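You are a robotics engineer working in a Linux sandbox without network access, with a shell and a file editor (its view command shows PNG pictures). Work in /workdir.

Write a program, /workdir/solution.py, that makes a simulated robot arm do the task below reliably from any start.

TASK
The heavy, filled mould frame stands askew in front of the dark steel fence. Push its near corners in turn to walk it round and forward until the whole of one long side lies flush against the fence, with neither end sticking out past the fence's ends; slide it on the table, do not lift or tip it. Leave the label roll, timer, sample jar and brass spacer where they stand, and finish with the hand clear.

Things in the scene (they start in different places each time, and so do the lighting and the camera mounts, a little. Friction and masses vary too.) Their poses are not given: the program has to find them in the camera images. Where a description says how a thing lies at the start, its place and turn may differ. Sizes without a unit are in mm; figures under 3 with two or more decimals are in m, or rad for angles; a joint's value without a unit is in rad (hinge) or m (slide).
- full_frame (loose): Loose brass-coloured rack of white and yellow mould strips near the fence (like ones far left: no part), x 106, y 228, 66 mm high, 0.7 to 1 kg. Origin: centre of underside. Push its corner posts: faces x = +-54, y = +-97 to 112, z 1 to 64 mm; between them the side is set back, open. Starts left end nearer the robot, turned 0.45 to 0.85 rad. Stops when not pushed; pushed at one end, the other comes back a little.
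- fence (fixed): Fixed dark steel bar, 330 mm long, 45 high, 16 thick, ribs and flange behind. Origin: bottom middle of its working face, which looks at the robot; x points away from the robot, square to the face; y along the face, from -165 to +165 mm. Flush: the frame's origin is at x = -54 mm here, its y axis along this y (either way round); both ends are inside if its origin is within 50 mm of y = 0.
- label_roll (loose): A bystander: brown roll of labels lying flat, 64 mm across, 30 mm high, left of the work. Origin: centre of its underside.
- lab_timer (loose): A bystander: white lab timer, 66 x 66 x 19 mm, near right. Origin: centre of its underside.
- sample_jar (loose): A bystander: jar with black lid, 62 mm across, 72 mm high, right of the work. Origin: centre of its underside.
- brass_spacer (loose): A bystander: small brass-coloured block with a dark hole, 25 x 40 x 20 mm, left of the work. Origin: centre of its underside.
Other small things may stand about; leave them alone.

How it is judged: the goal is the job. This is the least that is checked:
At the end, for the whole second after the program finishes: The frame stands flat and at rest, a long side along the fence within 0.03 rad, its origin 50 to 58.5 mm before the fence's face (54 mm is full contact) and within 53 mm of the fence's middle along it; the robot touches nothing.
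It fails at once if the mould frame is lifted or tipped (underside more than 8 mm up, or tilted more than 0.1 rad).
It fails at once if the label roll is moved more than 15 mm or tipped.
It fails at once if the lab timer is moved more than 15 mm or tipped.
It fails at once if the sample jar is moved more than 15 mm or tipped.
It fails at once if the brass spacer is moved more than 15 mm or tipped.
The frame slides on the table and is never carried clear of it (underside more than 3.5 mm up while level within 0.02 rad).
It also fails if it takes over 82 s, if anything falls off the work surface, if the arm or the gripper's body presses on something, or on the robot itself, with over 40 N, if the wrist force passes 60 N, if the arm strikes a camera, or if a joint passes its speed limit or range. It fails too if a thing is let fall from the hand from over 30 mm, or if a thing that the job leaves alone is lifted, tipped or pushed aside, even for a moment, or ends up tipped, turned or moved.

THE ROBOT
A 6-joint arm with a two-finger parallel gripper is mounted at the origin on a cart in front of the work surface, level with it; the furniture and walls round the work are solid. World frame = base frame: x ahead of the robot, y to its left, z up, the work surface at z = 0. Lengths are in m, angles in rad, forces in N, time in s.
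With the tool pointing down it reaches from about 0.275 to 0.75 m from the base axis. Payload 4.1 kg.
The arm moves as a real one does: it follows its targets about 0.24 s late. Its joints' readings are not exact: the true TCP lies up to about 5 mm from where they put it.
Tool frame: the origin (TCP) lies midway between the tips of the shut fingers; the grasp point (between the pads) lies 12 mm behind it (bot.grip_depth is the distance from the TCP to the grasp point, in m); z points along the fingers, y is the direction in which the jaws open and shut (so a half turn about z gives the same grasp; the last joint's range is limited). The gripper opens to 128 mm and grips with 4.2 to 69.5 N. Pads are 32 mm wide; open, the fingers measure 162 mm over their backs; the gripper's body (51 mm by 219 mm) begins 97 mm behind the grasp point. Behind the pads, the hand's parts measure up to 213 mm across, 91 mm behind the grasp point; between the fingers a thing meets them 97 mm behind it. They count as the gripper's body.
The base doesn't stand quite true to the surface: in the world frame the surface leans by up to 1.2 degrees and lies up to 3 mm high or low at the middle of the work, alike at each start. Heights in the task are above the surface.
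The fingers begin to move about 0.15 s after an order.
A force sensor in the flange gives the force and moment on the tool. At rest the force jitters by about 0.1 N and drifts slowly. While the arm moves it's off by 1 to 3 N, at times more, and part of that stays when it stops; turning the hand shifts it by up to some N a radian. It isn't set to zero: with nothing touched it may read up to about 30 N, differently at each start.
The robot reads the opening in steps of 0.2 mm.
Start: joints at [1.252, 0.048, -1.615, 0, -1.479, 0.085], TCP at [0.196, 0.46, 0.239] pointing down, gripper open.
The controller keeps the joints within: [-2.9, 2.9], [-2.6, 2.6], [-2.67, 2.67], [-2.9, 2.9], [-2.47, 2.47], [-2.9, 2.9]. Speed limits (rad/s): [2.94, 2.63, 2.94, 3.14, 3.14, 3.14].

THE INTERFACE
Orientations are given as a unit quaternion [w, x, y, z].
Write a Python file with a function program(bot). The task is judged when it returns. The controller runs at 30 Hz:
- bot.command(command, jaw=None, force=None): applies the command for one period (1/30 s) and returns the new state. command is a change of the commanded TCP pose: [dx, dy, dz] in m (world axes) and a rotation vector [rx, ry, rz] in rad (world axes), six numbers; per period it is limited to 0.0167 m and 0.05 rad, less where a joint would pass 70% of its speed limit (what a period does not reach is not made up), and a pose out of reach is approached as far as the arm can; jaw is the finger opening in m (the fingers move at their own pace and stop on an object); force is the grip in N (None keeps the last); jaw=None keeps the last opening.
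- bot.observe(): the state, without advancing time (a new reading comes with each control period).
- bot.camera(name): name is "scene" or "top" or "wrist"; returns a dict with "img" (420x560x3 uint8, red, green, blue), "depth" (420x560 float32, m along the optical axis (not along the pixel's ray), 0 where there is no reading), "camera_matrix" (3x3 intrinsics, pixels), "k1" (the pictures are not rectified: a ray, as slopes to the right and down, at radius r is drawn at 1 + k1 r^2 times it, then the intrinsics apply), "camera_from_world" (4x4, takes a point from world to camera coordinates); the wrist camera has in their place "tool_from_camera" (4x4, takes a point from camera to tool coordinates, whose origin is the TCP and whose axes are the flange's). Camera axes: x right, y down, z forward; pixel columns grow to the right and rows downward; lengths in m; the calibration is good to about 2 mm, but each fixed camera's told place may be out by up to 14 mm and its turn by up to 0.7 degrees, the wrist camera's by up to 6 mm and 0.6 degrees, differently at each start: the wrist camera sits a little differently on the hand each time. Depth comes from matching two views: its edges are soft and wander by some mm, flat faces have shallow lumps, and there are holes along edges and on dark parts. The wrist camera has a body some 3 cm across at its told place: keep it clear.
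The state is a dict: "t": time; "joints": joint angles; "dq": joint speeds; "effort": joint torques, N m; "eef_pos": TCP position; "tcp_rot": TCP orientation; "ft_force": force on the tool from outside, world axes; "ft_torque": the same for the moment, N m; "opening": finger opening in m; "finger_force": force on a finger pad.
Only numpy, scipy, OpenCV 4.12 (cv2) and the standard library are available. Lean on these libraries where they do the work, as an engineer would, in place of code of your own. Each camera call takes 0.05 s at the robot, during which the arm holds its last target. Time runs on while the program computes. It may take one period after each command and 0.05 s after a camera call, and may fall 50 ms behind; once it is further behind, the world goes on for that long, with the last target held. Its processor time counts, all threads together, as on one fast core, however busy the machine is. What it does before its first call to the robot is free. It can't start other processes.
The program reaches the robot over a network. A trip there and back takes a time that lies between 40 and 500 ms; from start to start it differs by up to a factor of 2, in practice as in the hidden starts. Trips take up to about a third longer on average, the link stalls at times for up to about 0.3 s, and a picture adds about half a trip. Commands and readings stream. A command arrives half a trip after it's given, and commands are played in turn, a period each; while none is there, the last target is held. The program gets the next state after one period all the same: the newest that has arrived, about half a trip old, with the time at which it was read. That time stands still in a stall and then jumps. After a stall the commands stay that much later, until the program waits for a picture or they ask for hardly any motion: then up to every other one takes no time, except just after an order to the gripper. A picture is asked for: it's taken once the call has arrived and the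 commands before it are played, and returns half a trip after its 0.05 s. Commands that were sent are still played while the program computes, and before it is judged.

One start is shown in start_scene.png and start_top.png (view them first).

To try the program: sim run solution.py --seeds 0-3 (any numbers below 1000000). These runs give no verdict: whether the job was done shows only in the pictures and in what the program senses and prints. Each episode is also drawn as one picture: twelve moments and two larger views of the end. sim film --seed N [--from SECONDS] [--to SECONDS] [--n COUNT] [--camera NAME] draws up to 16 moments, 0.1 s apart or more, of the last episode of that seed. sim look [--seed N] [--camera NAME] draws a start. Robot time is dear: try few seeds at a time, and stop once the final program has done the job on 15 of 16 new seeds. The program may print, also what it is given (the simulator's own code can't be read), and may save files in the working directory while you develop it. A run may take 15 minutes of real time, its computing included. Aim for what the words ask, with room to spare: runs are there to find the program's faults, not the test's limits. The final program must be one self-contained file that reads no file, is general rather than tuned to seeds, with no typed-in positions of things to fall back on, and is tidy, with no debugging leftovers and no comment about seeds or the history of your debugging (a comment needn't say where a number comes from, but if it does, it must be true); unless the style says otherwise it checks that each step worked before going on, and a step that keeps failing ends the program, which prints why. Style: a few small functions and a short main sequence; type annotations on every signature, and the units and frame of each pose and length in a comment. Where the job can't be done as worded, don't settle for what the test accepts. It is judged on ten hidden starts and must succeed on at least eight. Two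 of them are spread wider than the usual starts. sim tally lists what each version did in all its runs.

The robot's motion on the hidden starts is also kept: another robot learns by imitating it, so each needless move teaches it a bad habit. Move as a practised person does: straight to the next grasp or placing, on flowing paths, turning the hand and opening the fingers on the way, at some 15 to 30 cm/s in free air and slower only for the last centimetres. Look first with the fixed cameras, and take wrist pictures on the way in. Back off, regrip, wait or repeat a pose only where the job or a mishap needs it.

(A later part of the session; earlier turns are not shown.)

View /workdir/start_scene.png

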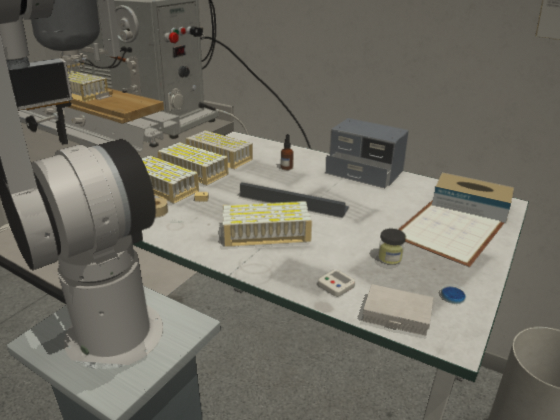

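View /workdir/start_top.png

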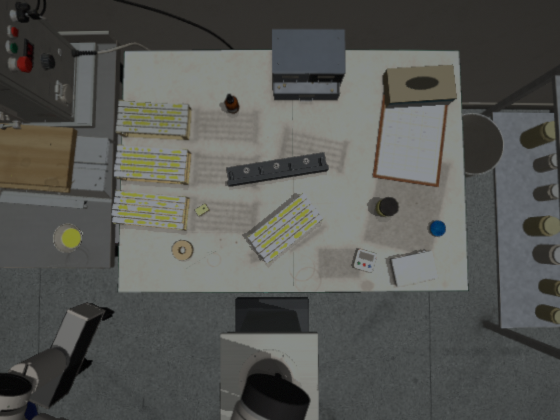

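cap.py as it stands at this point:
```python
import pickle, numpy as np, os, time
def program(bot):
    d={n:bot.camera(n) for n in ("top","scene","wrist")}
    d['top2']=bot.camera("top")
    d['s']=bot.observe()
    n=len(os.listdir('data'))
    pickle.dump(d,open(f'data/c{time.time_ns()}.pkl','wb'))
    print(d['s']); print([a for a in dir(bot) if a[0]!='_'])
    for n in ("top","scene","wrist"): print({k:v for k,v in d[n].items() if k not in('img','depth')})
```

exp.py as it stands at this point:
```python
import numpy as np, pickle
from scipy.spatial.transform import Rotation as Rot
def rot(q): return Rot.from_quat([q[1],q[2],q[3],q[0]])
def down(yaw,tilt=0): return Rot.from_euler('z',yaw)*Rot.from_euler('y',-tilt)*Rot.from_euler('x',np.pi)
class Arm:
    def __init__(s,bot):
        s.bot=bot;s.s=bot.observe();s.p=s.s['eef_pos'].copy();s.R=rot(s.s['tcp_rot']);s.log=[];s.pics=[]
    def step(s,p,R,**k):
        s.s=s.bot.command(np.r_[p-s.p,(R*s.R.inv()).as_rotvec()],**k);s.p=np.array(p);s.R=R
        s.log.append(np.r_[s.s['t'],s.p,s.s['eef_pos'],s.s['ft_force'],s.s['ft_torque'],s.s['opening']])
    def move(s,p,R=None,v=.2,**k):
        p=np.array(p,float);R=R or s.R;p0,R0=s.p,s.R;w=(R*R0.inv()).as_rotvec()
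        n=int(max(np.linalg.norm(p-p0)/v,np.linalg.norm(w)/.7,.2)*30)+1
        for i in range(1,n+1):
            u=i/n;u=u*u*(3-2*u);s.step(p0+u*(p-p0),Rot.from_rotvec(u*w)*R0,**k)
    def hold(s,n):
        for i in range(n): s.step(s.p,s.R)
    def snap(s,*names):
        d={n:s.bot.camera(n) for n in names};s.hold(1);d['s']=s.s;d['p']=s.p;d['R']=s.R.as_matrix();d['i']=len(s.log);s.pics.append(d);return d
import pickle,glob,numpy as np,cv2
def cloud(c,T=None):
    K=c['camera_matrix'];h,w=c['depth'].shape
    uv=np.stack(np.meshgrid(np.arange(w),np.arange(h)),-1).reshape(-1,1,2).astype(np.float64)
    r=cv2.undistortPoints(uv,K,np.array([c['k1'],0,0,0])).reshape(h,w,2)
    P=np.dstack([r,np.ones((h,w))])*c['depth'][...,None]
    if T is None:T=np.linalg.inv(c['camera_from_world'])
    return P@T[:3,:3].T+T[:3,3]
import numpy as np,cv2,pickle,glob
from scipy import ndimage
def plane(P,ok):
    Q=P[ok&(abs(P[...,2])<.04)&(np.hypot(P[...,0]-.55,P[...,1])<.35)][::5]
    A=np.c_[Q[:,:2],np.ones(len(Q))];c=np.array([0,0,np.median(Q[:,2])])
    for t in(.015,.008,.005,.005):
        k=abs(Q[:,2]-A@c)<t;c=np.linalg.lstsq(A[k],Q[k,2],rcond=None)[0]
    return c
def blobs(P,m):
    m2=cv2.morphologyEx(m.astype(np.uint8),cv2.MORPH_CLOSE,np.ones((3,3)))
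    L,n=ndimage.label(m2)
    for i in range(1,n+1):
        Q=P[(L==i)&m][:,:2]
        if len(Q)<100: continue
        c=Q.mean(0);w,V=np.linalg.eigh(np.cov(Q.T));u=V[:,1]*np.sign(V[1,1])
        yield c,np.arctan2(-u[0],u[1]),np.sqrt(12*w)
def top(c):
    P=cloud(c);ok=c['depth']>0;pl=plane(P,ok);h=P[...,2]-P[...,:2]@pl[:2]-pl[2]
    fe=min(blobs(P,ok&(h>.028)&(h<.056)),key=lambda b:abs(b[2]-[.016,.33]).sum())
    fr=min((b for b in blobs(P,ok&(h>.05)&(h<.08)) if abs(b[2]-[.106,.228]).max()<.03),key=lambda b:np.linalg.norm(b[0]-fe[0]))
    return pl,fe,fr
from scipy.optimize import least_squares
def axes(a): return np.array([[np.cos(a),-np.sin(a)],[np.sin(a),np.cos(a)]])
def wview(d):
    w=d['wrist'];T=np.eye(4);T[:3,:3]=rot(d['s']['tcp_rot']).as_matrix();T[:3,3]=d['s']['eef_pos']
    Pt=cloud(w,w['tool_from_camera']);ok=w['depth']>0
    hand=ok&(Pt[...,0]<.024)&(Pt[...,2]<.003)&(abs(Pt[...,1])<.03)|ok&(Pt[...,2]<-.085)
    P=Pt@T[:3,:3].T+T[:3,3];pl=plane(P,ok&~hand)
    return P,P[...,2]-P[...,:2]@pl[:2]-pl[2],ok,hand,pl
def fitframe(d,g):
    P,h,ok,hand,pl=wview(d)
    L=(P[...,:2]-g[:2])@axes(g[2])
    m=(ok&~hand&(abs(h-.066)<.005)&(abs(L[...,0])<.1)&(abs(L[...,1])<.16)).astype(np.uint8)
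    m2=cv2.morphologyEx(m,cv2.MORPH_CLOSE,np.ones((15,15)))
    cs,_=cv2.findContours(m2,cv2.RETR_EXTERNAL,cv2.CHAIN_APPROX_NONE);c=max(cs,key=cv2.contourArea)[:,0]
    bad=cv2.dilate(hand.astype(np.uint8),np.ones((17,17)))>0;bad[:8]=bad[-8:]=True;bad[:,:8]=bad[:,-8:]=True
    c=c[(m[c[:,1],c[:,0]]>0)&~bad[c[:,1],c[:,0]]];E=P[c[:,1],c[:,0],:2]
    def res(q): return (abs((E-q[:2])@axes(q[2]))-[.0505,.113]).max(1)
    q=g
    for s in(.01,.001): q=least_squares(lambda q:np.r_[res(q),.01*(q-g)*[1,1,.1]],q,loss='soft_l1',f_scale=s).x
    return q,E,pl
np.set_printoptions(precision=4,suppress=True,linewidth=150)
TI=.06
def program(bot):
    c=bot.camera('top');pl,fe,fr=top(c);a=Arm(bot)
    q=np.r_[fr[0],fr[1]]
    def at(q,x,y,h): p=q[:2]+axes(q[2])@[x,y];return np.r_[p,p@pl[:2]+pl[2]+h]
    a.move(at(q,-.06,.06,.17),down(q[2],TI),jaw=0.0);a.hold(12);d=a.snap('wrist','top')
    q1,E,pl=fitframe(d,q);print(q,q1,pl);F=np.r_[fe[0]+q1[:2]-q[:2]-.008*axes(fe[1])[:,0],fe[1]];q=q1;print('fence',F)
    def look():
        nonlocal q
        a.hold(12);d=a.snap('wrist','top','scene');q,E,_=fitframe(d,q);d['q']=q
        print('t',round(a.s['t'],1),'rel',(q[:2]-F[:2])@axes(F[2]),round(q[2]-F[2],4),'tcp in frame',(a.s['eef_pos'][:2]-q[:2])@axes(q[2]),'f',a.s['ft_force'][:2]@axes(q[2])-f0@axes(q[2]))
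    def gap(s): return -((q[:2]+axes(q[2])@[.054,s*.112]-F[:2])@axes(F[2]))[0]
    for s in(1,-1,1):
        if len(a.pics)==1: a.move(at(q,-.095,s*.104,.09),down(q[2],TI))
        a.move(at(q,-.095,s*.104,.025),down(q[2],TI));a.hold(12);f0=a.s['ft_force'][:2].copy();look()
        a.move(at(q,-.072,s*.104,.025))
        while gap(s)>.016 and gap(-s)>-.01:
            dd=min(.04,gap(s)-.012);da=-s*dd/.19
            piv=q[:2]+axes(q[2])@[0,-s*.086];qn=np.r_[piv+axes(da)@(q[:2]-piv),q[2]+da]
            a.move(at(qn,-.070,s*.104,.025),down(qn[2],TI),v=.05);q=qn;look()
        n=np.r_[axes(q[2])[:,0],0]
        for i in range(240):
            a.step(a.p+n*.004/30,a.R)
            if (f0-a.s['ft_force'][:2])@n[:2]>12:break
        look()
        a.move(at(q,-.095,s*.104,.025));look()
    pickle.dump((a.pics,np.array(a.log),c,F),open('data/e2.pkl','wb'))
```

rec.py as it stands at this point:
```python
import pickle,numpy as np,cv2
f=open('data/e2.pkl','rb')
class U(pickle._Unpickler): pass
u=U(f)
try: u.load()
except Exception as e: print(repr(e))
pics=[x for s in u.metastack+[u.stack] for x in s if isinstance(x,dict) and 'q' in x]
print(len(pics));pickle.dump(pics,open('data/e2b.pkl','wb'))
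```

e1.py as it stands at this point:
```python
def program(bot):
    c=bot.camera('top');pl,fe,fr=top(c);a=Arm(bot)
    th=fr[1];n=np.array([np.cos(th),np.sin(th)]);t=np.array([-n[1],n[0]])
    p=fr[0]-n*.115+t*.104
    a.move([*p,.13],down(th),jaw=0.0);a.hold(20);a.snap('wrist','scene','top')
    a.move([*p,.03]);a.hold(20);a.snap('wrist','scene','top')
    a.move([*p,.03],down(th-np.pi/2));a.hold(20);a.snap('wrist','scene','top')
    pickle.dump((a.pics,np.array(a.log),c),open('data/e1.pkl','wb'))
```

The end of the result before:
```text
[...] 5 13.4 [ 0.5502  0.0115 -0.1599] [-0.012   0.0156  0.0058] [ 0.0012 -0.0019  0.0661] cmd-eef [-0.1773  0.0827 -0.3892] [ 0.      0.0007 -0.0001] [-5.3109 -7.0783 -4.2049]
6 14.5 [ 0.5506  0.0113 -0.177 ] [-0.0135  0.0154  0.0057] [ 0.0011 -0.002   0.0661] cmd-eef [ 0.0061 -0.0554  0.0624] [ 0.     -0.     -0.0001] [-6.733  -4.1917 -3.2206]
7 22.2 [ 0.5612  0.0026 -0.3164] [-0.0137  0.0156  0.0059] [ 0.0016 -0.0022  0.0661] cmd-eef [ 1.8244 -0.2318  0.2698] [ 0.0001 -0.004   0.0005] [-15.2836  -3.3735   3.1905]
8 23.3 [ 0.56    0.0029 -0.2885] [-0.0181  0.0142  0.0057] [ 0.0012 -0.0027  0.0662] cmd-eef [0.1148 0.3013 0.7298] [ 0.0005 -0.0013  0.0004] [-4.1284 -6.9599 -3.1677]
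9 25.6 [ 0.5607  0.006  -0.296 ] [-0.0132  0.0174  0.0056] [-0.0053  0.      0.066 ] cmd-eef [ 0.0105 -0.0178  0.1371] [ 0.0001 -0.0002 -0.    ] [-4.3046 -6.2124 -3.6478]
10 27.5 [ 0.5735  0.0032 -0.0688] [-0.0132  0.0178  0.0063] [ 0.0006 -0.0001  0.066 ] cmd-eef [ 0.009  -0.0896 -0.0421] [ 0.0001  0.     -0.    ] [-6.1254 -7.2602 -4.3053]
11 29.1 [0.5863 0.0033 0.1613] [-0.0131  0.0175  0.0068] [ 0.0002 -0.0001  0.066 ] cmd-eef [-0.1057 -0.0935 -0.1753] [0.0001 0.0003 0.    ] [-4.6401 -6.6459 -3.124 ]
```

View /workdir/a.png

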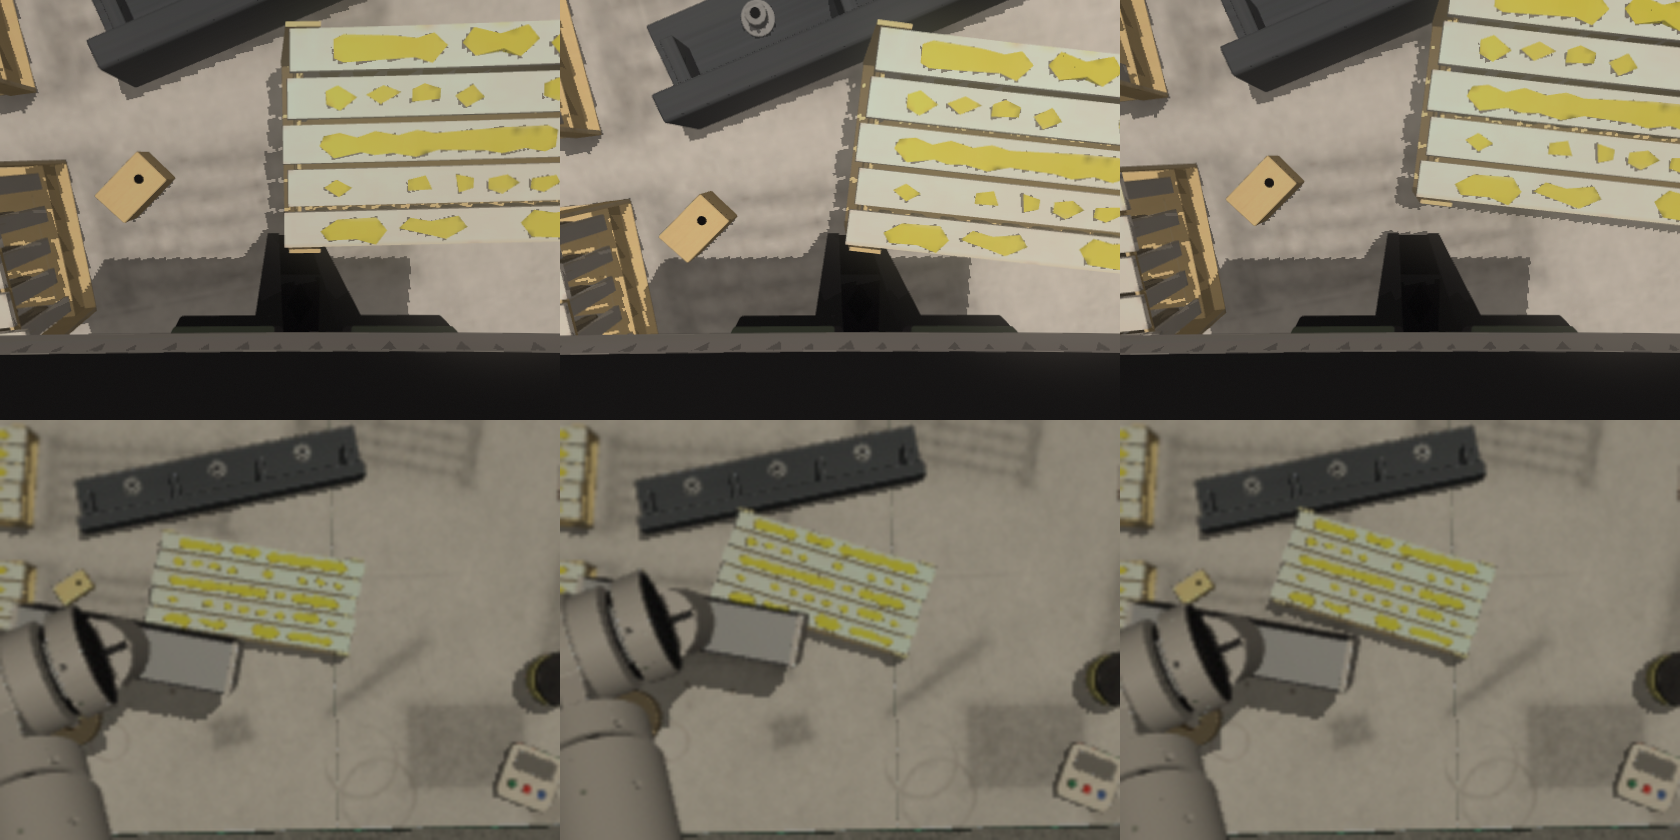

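```bash
cd /workdir; cat > an3.py <<'E'
exec(open('exp.py').read().split('def program')[0])
pics=pickle.load(open('data/e2b.pkl','rb'))
e1=pickle.load(open('data/e1.pkl','rb'))[0]
e1[0]['q']=np.array([.483,-.004,.805])
ims=[]
for i,d in [(0,e1[0])]+[(i,pics[i]) for i in(0,6,7,8,9,11)]:
    q,E,pl=fitframe(d,d['q'])
    P,h,ok,hand,pl=wview(d);L=(P[...,:2]-q[:2])@axes(q[2]);m=ok&~hand&(abs(h-.066)<.005)
    im=np.zeros((500,1000,3),np.uint8)
    def px(L): return (500-L[:,1]*4000).astype(int),(250-L[:,0]*4000).astype(int)
    x,y=px(L[m]);k=(x>=0)&(x<1000)&(y>=0)&(y<500);im[y[k],x[k]]=d['wrist']['img'][m][k][:,::-1];im=cv2.dilate(im,np.ones((3,3)))
    cv2.rectangle(im,(500-452,250-202),(500+452,250+202),(0,255,0))
    for a,b in zip(*px((E-q[:2])@axes(q[2]))):cv2.circle(im,(int(a),int(b)),1,(0,0,255))
    ims.append(im)
ims.append(im*0)
cv2.imwrite('a.png',np.vstack([np.hstack(ims[i:i+2]) for i in(0,2,4,6)]))
E
python3 an3.py
```

View /workdir/a.png

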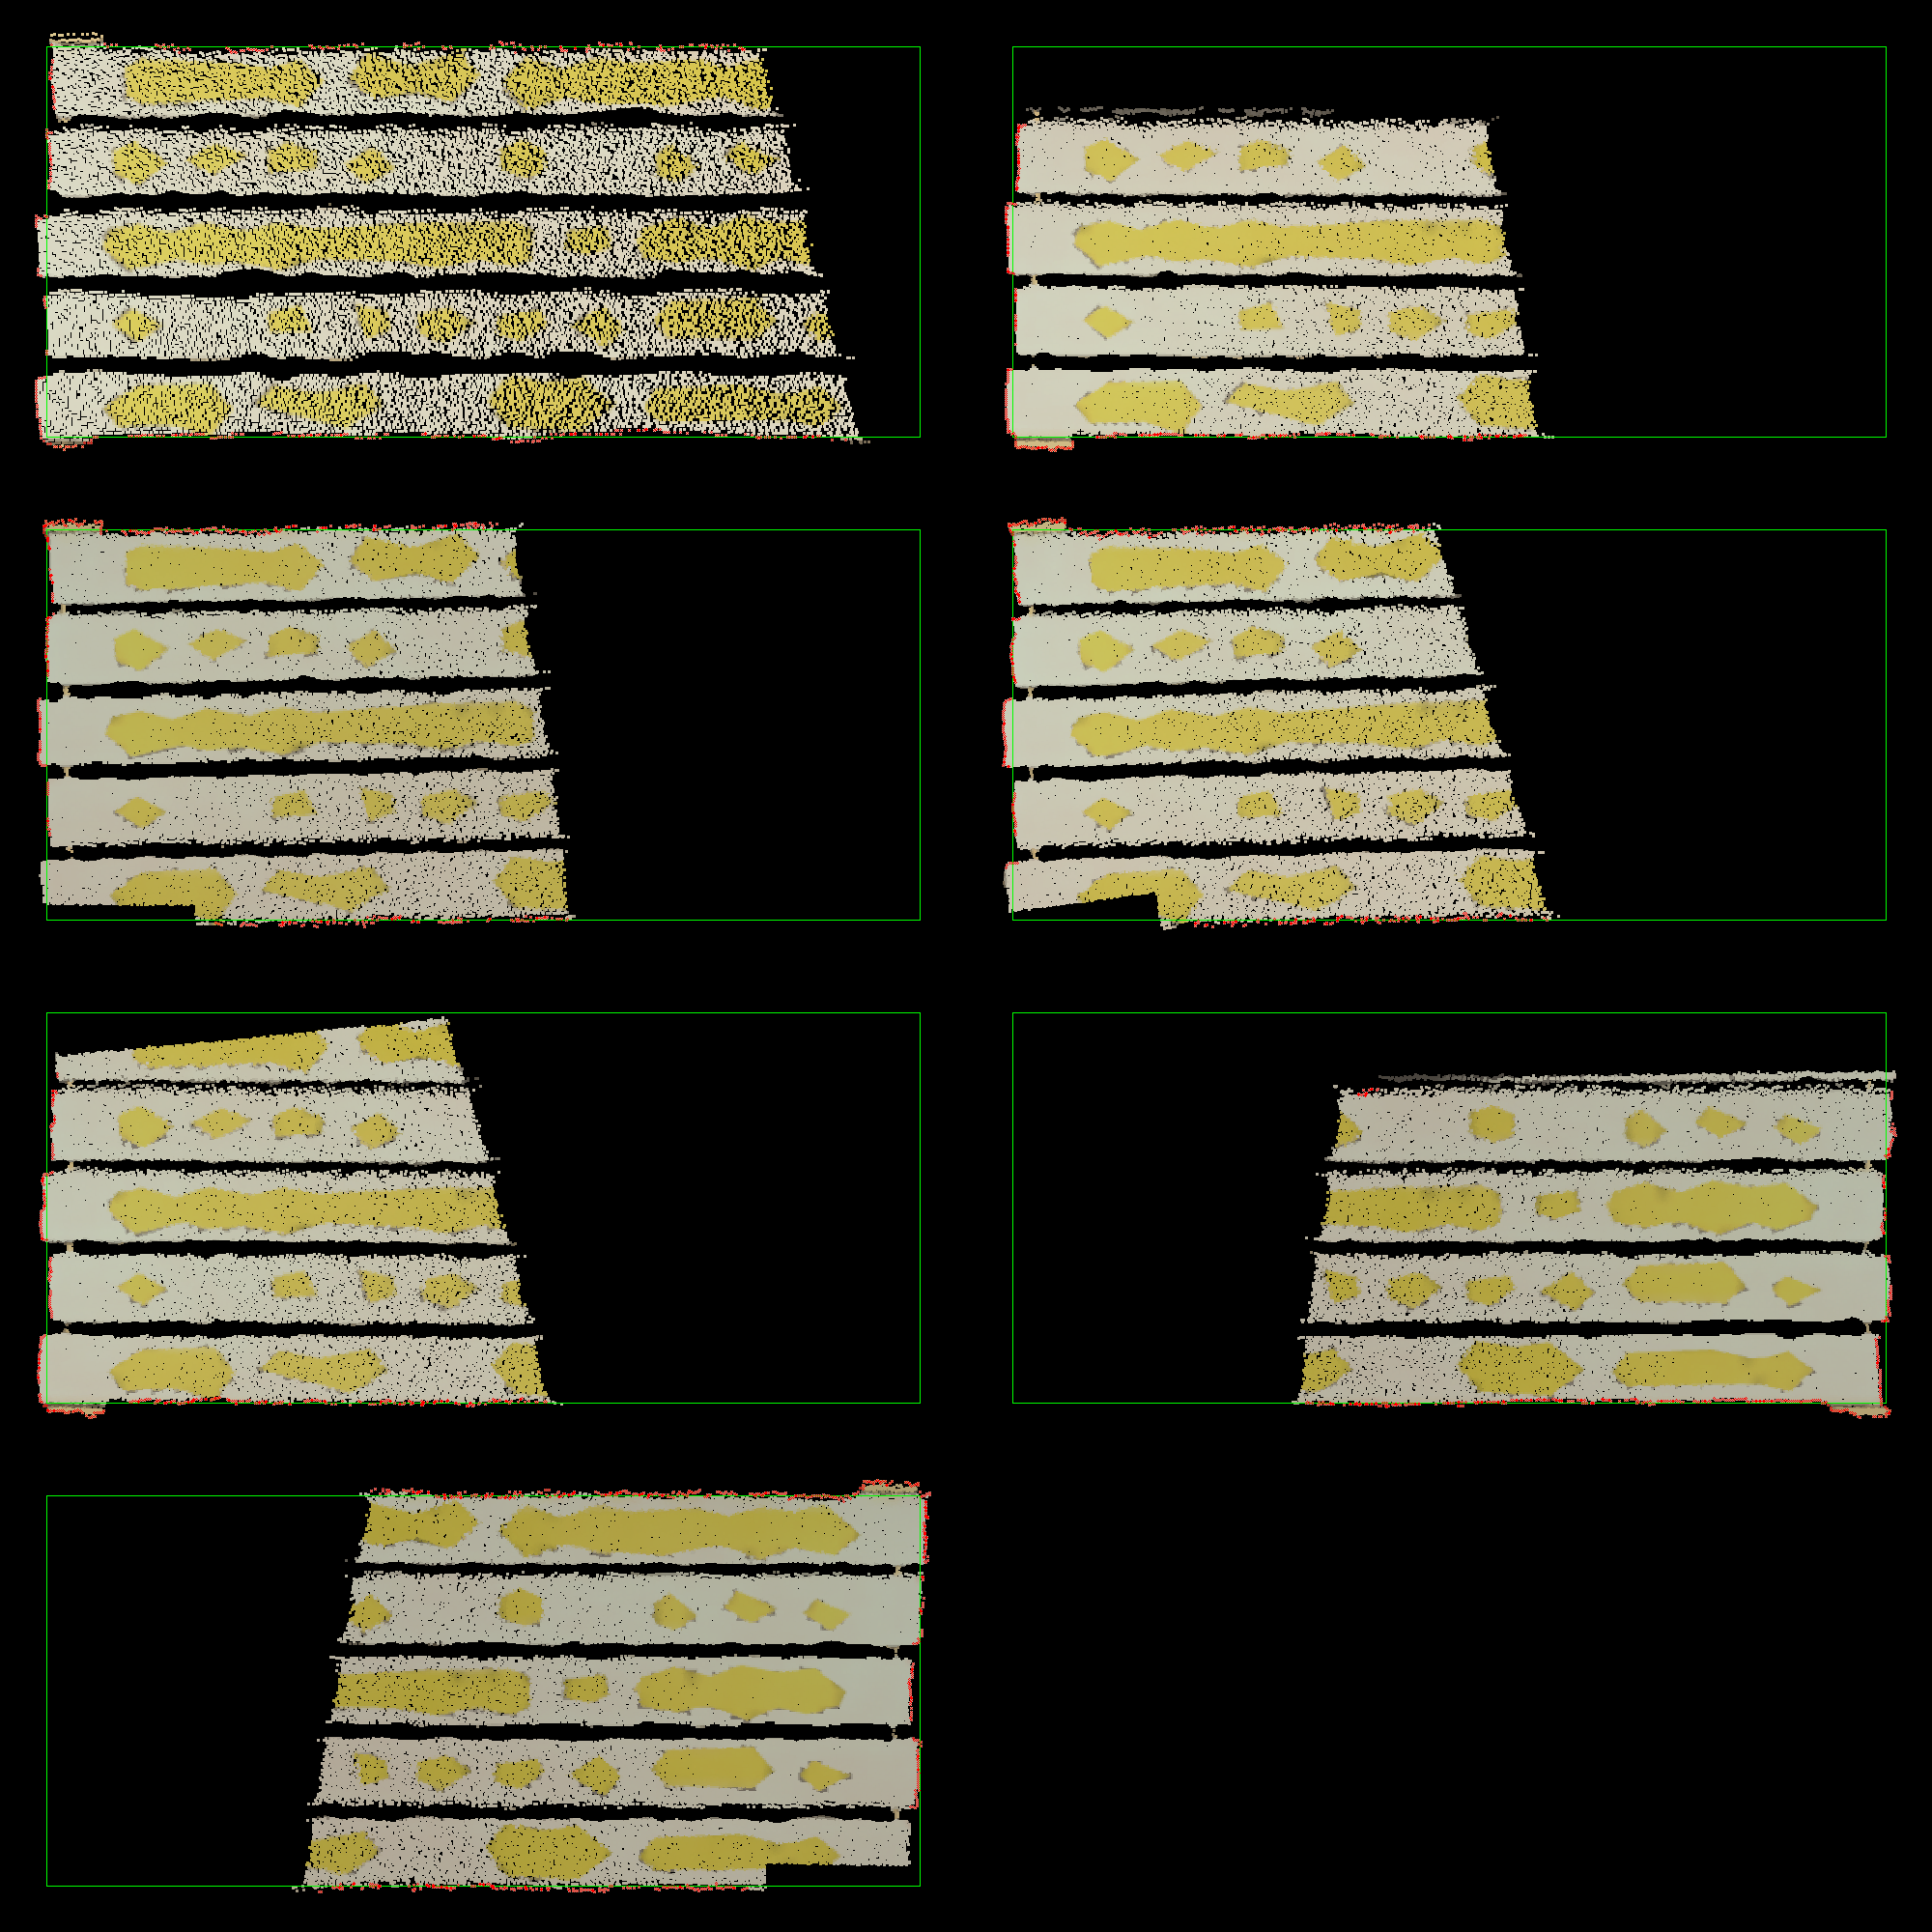

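```bash
cd /workdir; cat > an4.py <<'E'
exec(open('exp.py').read().split('def program')[0])
pics=pickle.load(open('data/e2b.pkl','rb'))
F=np.array([.6529,.0422,.2075])
ims=[]
for i in (4,6,7,8):
    d=pics[i];P,h,ok,hand,pl=wview(d);L=(P[...,:2]-F[:2])@axes(F[2])
    m=ok&(abs(L[...,0])<.04)&(abs(L[...,1])<.2)
    im=np.full((420,560,3),255,np.uint8);k=m&(L[...,1]>.11)&(L[...,1]<.16)
    im[np.clip(380-h[k]*5000,0,419).astype(int),(280+L[k][:,0]*5000).astype(int)]=d['wrist']['img'][k]
    z=cv2.applyColorMap(np.clip((h+.005)/.08*255,0,255).astype(np.uint8),cv2.COLORMAP_TURBO);z[~ok]=0
    ims.append(np.vstack([z,im]))
    q=d['q'];Lq=(P[...,:2]-q[:2])@axes(q[2]);m=(ok&(abs(h-.066)<.003)).astype(np.uint8);m=cv2.medianBlur(m,5)&ok
    e=(m>0)&(cv2.erode(cv2.medianBlur(m,5),np.ones((3,3)))==0)&(abs(Lq[...,1])<.09)&(abs(Lq[...,0])<.06);e[:4]=0;e[:,-4:]=0
    hh,b=np.histogram(Lq[e][:,0]*1000,np.arange(-56,56,1));print([(int(x),int(n)) for x,n in zip(b,hh) if n>25])
cv2.imwrite('a.png',np.hstack(ims))
E
python3 an4.py
cat > cap.py <<'E'
import pickle, time
def program(bot):
    n=time.time_ns();pickle.dump({'top':bot.camera('top')},open(f'data/t{n}.pkl','wb'));print(n)
E
sim run cap.py --seeds 6-25 | grep -E '^seed|^ +[0-9]{10}' | paste - - | head -20
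```

View /workdir/a.png

```text
[(-52, 35), (-51, 119), (-50, 69), (-35, 126), (-34, 76), (-30, 138), (-29, 87), (-15, 51), (-14, 137), (-13, 58), (-10, 32), (-9, 128), (-8, 78), (6, 64), (7, 126), (8, 48), (11, 63), (12, 136), (13, 28), (28, 117), (29, 87), (32, 137), (33, 81), (48, 29), (49, 112), (50, 91)]
[(-52, 32), (-51, 107), (-50, 81), (-35, 119), (-34, 92), (-33, 27), (-31, 31), (-30, 130), (-29, 84), (-15, 41), (-14, 128), (-13, 72), (-10, 45), (-9, 139), (-8, 65), (6, 59), (7, 123), (8, 54), (11, 90), (12, 132), (27, 47), (28, 148), (29, 45), (32, 128), (33, 99), (48, 50), (49, 117), (50, 70)]
[(-52, 45), (-51, 95), (-50, 89), (-36, 38), (-35, 88), (-34, 89), (-33, 30), (-31, 37), (-30, 111), (-29, 73), (-15, 59), (-14, 104), (-13, 78), (-10, 76), (-9, 91), (-8, 73), (6, 69), (7, 100), (8, 62), (10, 31), (11, 70), (12, 107), (13, 28), (27, 44), (28, 110), (29, 64), (31, 35), (32, 114), (33, 82), (48, 45), (49, 105), (50, 56)]
[(-51, 86), (-50, 148), (-35, 124), (-34, 106), (-30, 162), (-29, 65), (-14, 154), (-13, 66), (-9, 185), (7, 73), (8, 134), (11, 63), (12, 148), (29, 112), (30, 78), (32, 72), (33, 128)]
seed 6: ran (1.42 s)	    1799221492560042325
seed 7: ran (1.41 s)	    1799221492497734548
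seed 8: ran (1.43 s)	    1799221492491537909
seed 9: ran (1.44 s)	    1799221492499418318
seed 10: ran (1.43 s)	    1799221495015963908
seed 11: ran (1.42 s)	    1799221495081790104
seed 12: ran (1.41 s)	    1799221495024642698
seed 13: ran (1.42 s)	    1799221495239266265
seed 14: ran (1.42 s)	    1799221497156392321
seed 15: ran (1.43 s)	    1799221497166343660
seed 16: ran (1.43 s)	    1799221497004567850
seed 17: ran (1.41 s)	    1799221497563311496
seed 18: ran (1.41 s)	    1799221499158989371
seed 19: ran (1.42 s)	    1799221499118147404
seed 20: ran (1.42 s)	    1799221499455228874
seed 21: ran (1.41 s)	    1799221499771713425
seed 22: ran (1.42 s)	    1799221501376326039
seed 23: ran (1.41 s)	    1799221501459733924
seed 24: ran (1.41 s)	    1799221501712638299
seed 25: ran (1.42 s)	    1799221502257587137
```

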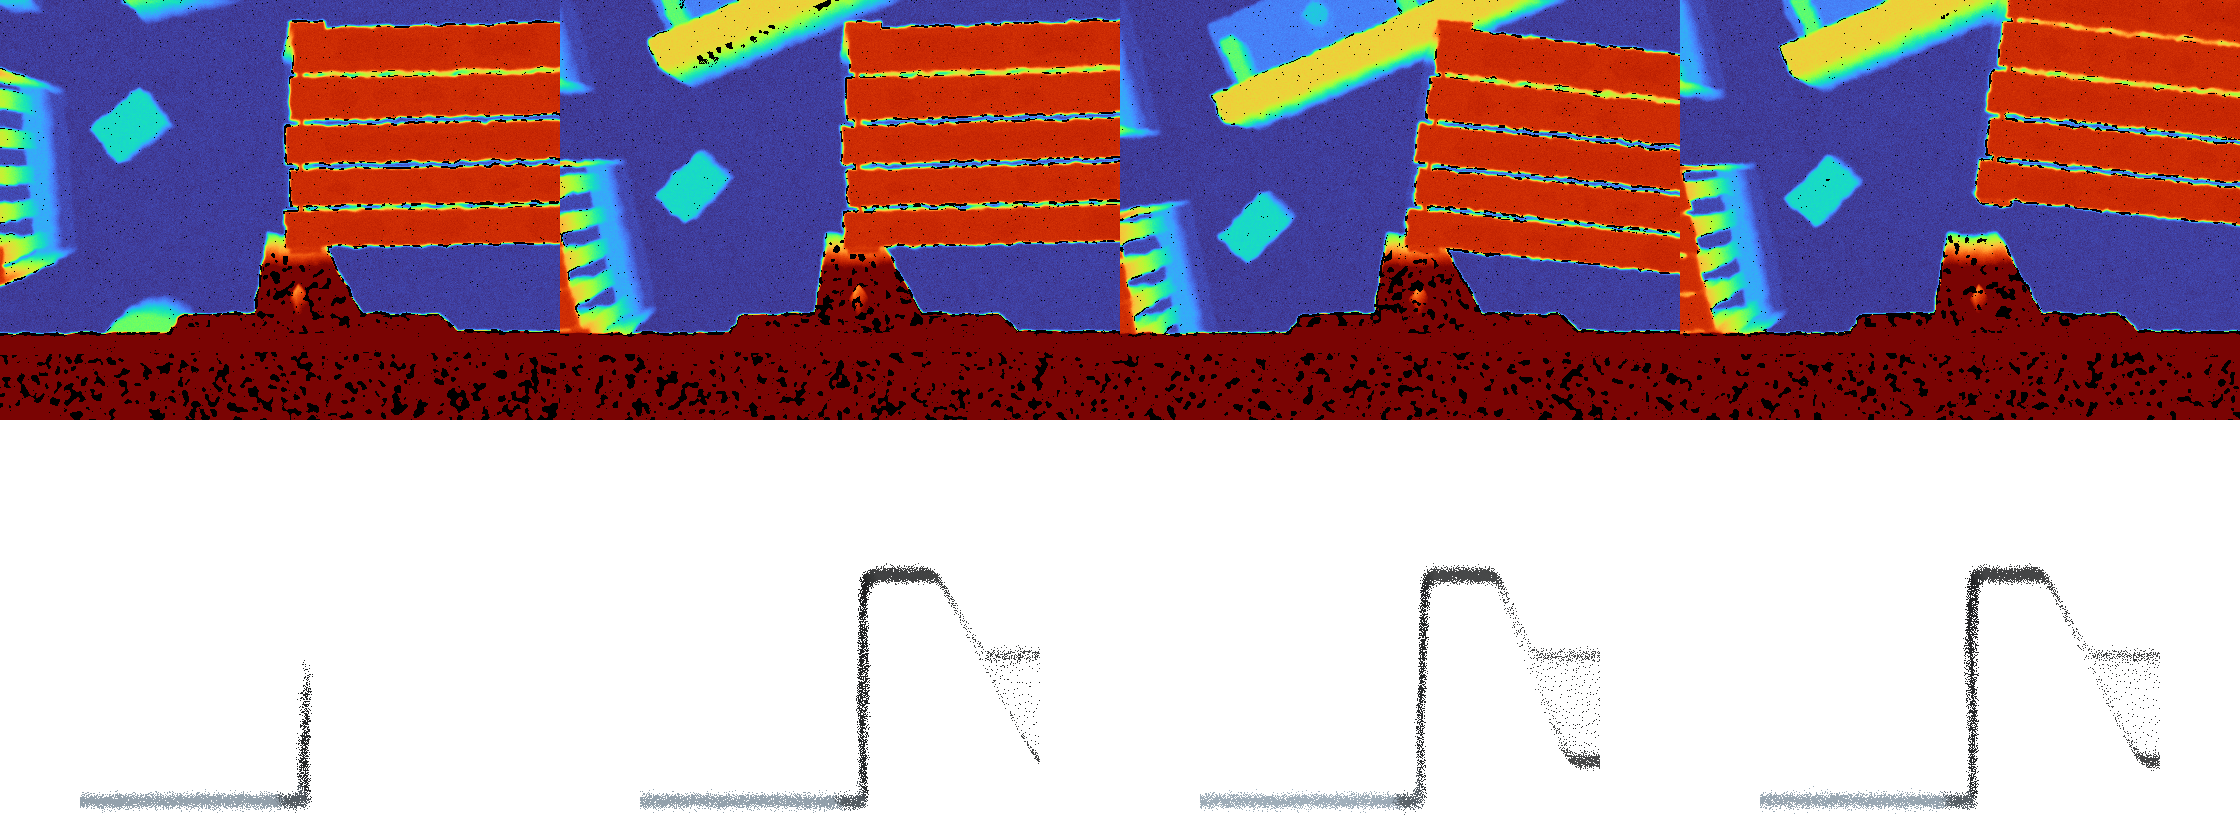

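```bash
cd /workdir; cat > an5.py <<'E'
exec(open('exp.py').read().split('def program')[0])
pics=pickle.load(open('data/e2b.pkl','rb'))
W=[d['wrist'] for d in pics[:5]]+[pickle.load(open(f,'rb'))['wrist'] for f in sorted(glob.glob('data/c*'))]
for w in W:
    P=cloud(w,w['tool_from_camera'])[w['depth']>0]
    B=P[(P[:,2]<-.115)&(abs(P[:,0]-.0255)<.012)];A=np.c_[np.ones(len(B)),B[:,1],B[:,2]+.13]
    c=np.linalg.lstsq(A,B[:,0],rcond=None)[0]
    print(len(B),c,np.std(A@c-B[:,0]).round(5),np.percentile(B[:,1],[1,99]),np.percentile(B[:,2],[1,99]))
P=cloud(W[0],W[0]['tool_from_camera'])[W[0]['depth']>0]
im=np.zeros((900,1400,3),np.uint8);P=P[(abs(P[:,0])<.05)&(P[:,2]<.01)&(abs(P[:,1])<.08)]
im[(820+P[:,2]*5000).astype(int),(250+P[:,0]*5000).astype(int)]=255
k=P[:,0]>.008
im[(820+P[k,2]*5000).astype(int),(950+P[k,1]*5000).astype(int)]=255
cv2.imwrite('a.png',im)
for f in sorted(glob.glob('data/t*.pkl')):
    pl,fe,fr=top(pickle.load(open(f,'rb'))['top']);print(fe[0],round(fe[1],3),fe[2],fr[0],round(fr[1],3),fr[2],'rel',(fr[0]-fe[0])@axes(fe[1])+[.008,0],round(fr[1]-fe[1],3))
E
python3 an5.py
```

View /workdir/a.png

```text
41813 [ 0.0223  0.0031 -0.0109] 0.00049 [-0.0793  0.0521] [-0.1442 -0.1172]
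40843 [ 0.0222  0.0029 -0.0113] 0.00049 [-0.079   0.0521] [-0.1442 -0.1171]
41012 [ 0.0222  0.0031 -0.0111] 0.00049 [-0.0794  0.0522] [-0.1442 -0.1172]
41167 [ 0.0222  0.0029 -0.0121] 0.00049 [-0.0794  0.0521] [-0.1442 -0.1172]
40357 [ 0.0222  0.003  -0.0117] 0.00049 [-0.0793  0.0522] [-0.1442 -0.1173]
40920 [ 0.0222  0.0033 -0.0112] 0.00049 [-0.0796  0.0524] [-0.1442 -0.1175]
44056 [ 0.0253  0.0002 -0.0138] 0.00052 [-0.0775  0.05  ] [-0.1471 -0.1187]
40379 [ 0.0202 -0.0047 -0.0061] 0.00048 [-0.0815  0.0538] [-0.1423 -0.1165]
39079 [ 0.0215  0.0032 -0.0143] 0.00051 [-0.0794  0.0525] [-0.1436 -0.118 ]
53651 [ 0.0289 -0.0048 -0.0012] 0.00045 [-0.0781  0.0509] [-0.1504 -0.1162]
50423 [ 0.0266  0.0055 -0.0043] 0.00045 [-0.0796  0.0521] [-0.1481 -0.1155]
[ 0.6853 -0.0768] 0.099 [0.0225 0.3306] [ 0.5267 -0.1132] 0.724 [0.0984 0.219 ] rel [-0.1534 -0.0205] 0.626
[ 0.6598 -0.0297] -0.095 [0.019  0.3353] [ 0.4768 -0.0064] 0.686 [0.0981 0.2209] rel [-0.1763  0.0058] 0.781
[ 0.7575 -0.0523] 0.093 [0.0208 0.3179] [ 0.5875 -0.0509] 0.93 [0.099  0.2166] rel [-0.1611  0.0171] 0.837
[ 0.7447 -0.0554] -0.039 [0.0204 0.3238] [ 0.5841 -0.0505] 0.519 [0.0964 0.2207] rel [-0.1528 -0.0014] 0.557
[ 0.7146 -0.0029] -0.148 [0.0201 0.3123] [ 0.5378 -0.0048] 0.653 [0.0996 0.2109] rel [-0.1666 -0.0279] 0.8
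[ 0.7292 -0.0432] -0.142 [0.0212 0.3142] [ 0.5443 -0.0504] 0.381 [0.099 0.223] rel [-0.174  -0.0332] 0.522
[ 0.634  -0.0902] -0.14 [0.0195 0.3103] [ 0.4552 -0.0883] 0.689 [0.0992 0.2204] rel [-0.1693 -0.0232] 0.83
[ 0.7426 -0.1013] -0.116 [0.0202 0.3189] [ 0.5525 -0.0624] 0.365 [0.0988 0.2192] rel [-0.1853  0.0167] 0.481
[ 0.6513 -0.0111] -0.061 [0.0191 0.3245] [ 0.4776 -0.044 ] 0.734 [0.0958 0.2236] rel [-0.1634 -0.0433] 0.794
[ 0.749  -0.0258] 0.156 [0.0196 0.3238] [ 0.5807 -0.0598] 0.903 [0.0958 0.2178] rel [-0.1635 -0.0075] 0.748
[0.7041 0.0675] -0.205 [0.0194 0.3297] [0.5308 0.07  ] 0.406 [0.0989 0.2214] rel [-0.1622 -0.0328] 0.611
[ 0.6417 -0.132 ] -0.057 [0.019  0.3213] [ 0.4567 -0.1446] 0.656 [0.0982 0.2188] rel [-0.176  -0.0232] 0.713
[ 0.6708 -0.0735] -0.178 [0.0216 0.3319] [ 0.4911 -0.05  ] 0.496 [0.0945 0.2221] rel [-0.173  -0.0086] 0.674
[0.7224 0.0237] -0.169 [0.0187 0.324 ] [0.5623 0.037 ] 0.533 [0.0961 0.2226] rel [-0.1521 -0.0138] 0.702
[ 0.7164 -0.1208] 0.002 [0.0222 0.3267] [ 0.5383 -0.1671] 0.86 [0.1    0.2188] rel [-0.1702 -0.0458] 0.858
[0.7349 0.0742] -0.134 [0.0178 0.3338] [0.5692 0.0652] 0.52 [0.0949 0.2213] rel [-0.155 -0.031] 0.654
[ 0.6988 -0.0993] 0.06 [0.0209 0.3266] [ 0.5181 -0.0859] 0.869 [0.0975 0.2212] rel [-0.1716  0.0241] 0.809
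[0.766  0.0067] -0.151 [0.0196 0.3222] [0.6012 0.0514] 0.412 [0.0964 0.2195] rel [-0.1617  0.0194] 0.564
[1.1438 0.1814] -0.01 [0.0127 0.3262] [0.8375 0.3925] -0.056 [0.0991 0.217 ] rel [-0.3003  0.2082] -0.046
[ 0.688  -0.1497] -0.052 [0.0206 0.3186] [ 0.4926 -0.1665] 0.734 [0.0982 0.2212] rel [-0.1863 -0.027 ] 0.786
```

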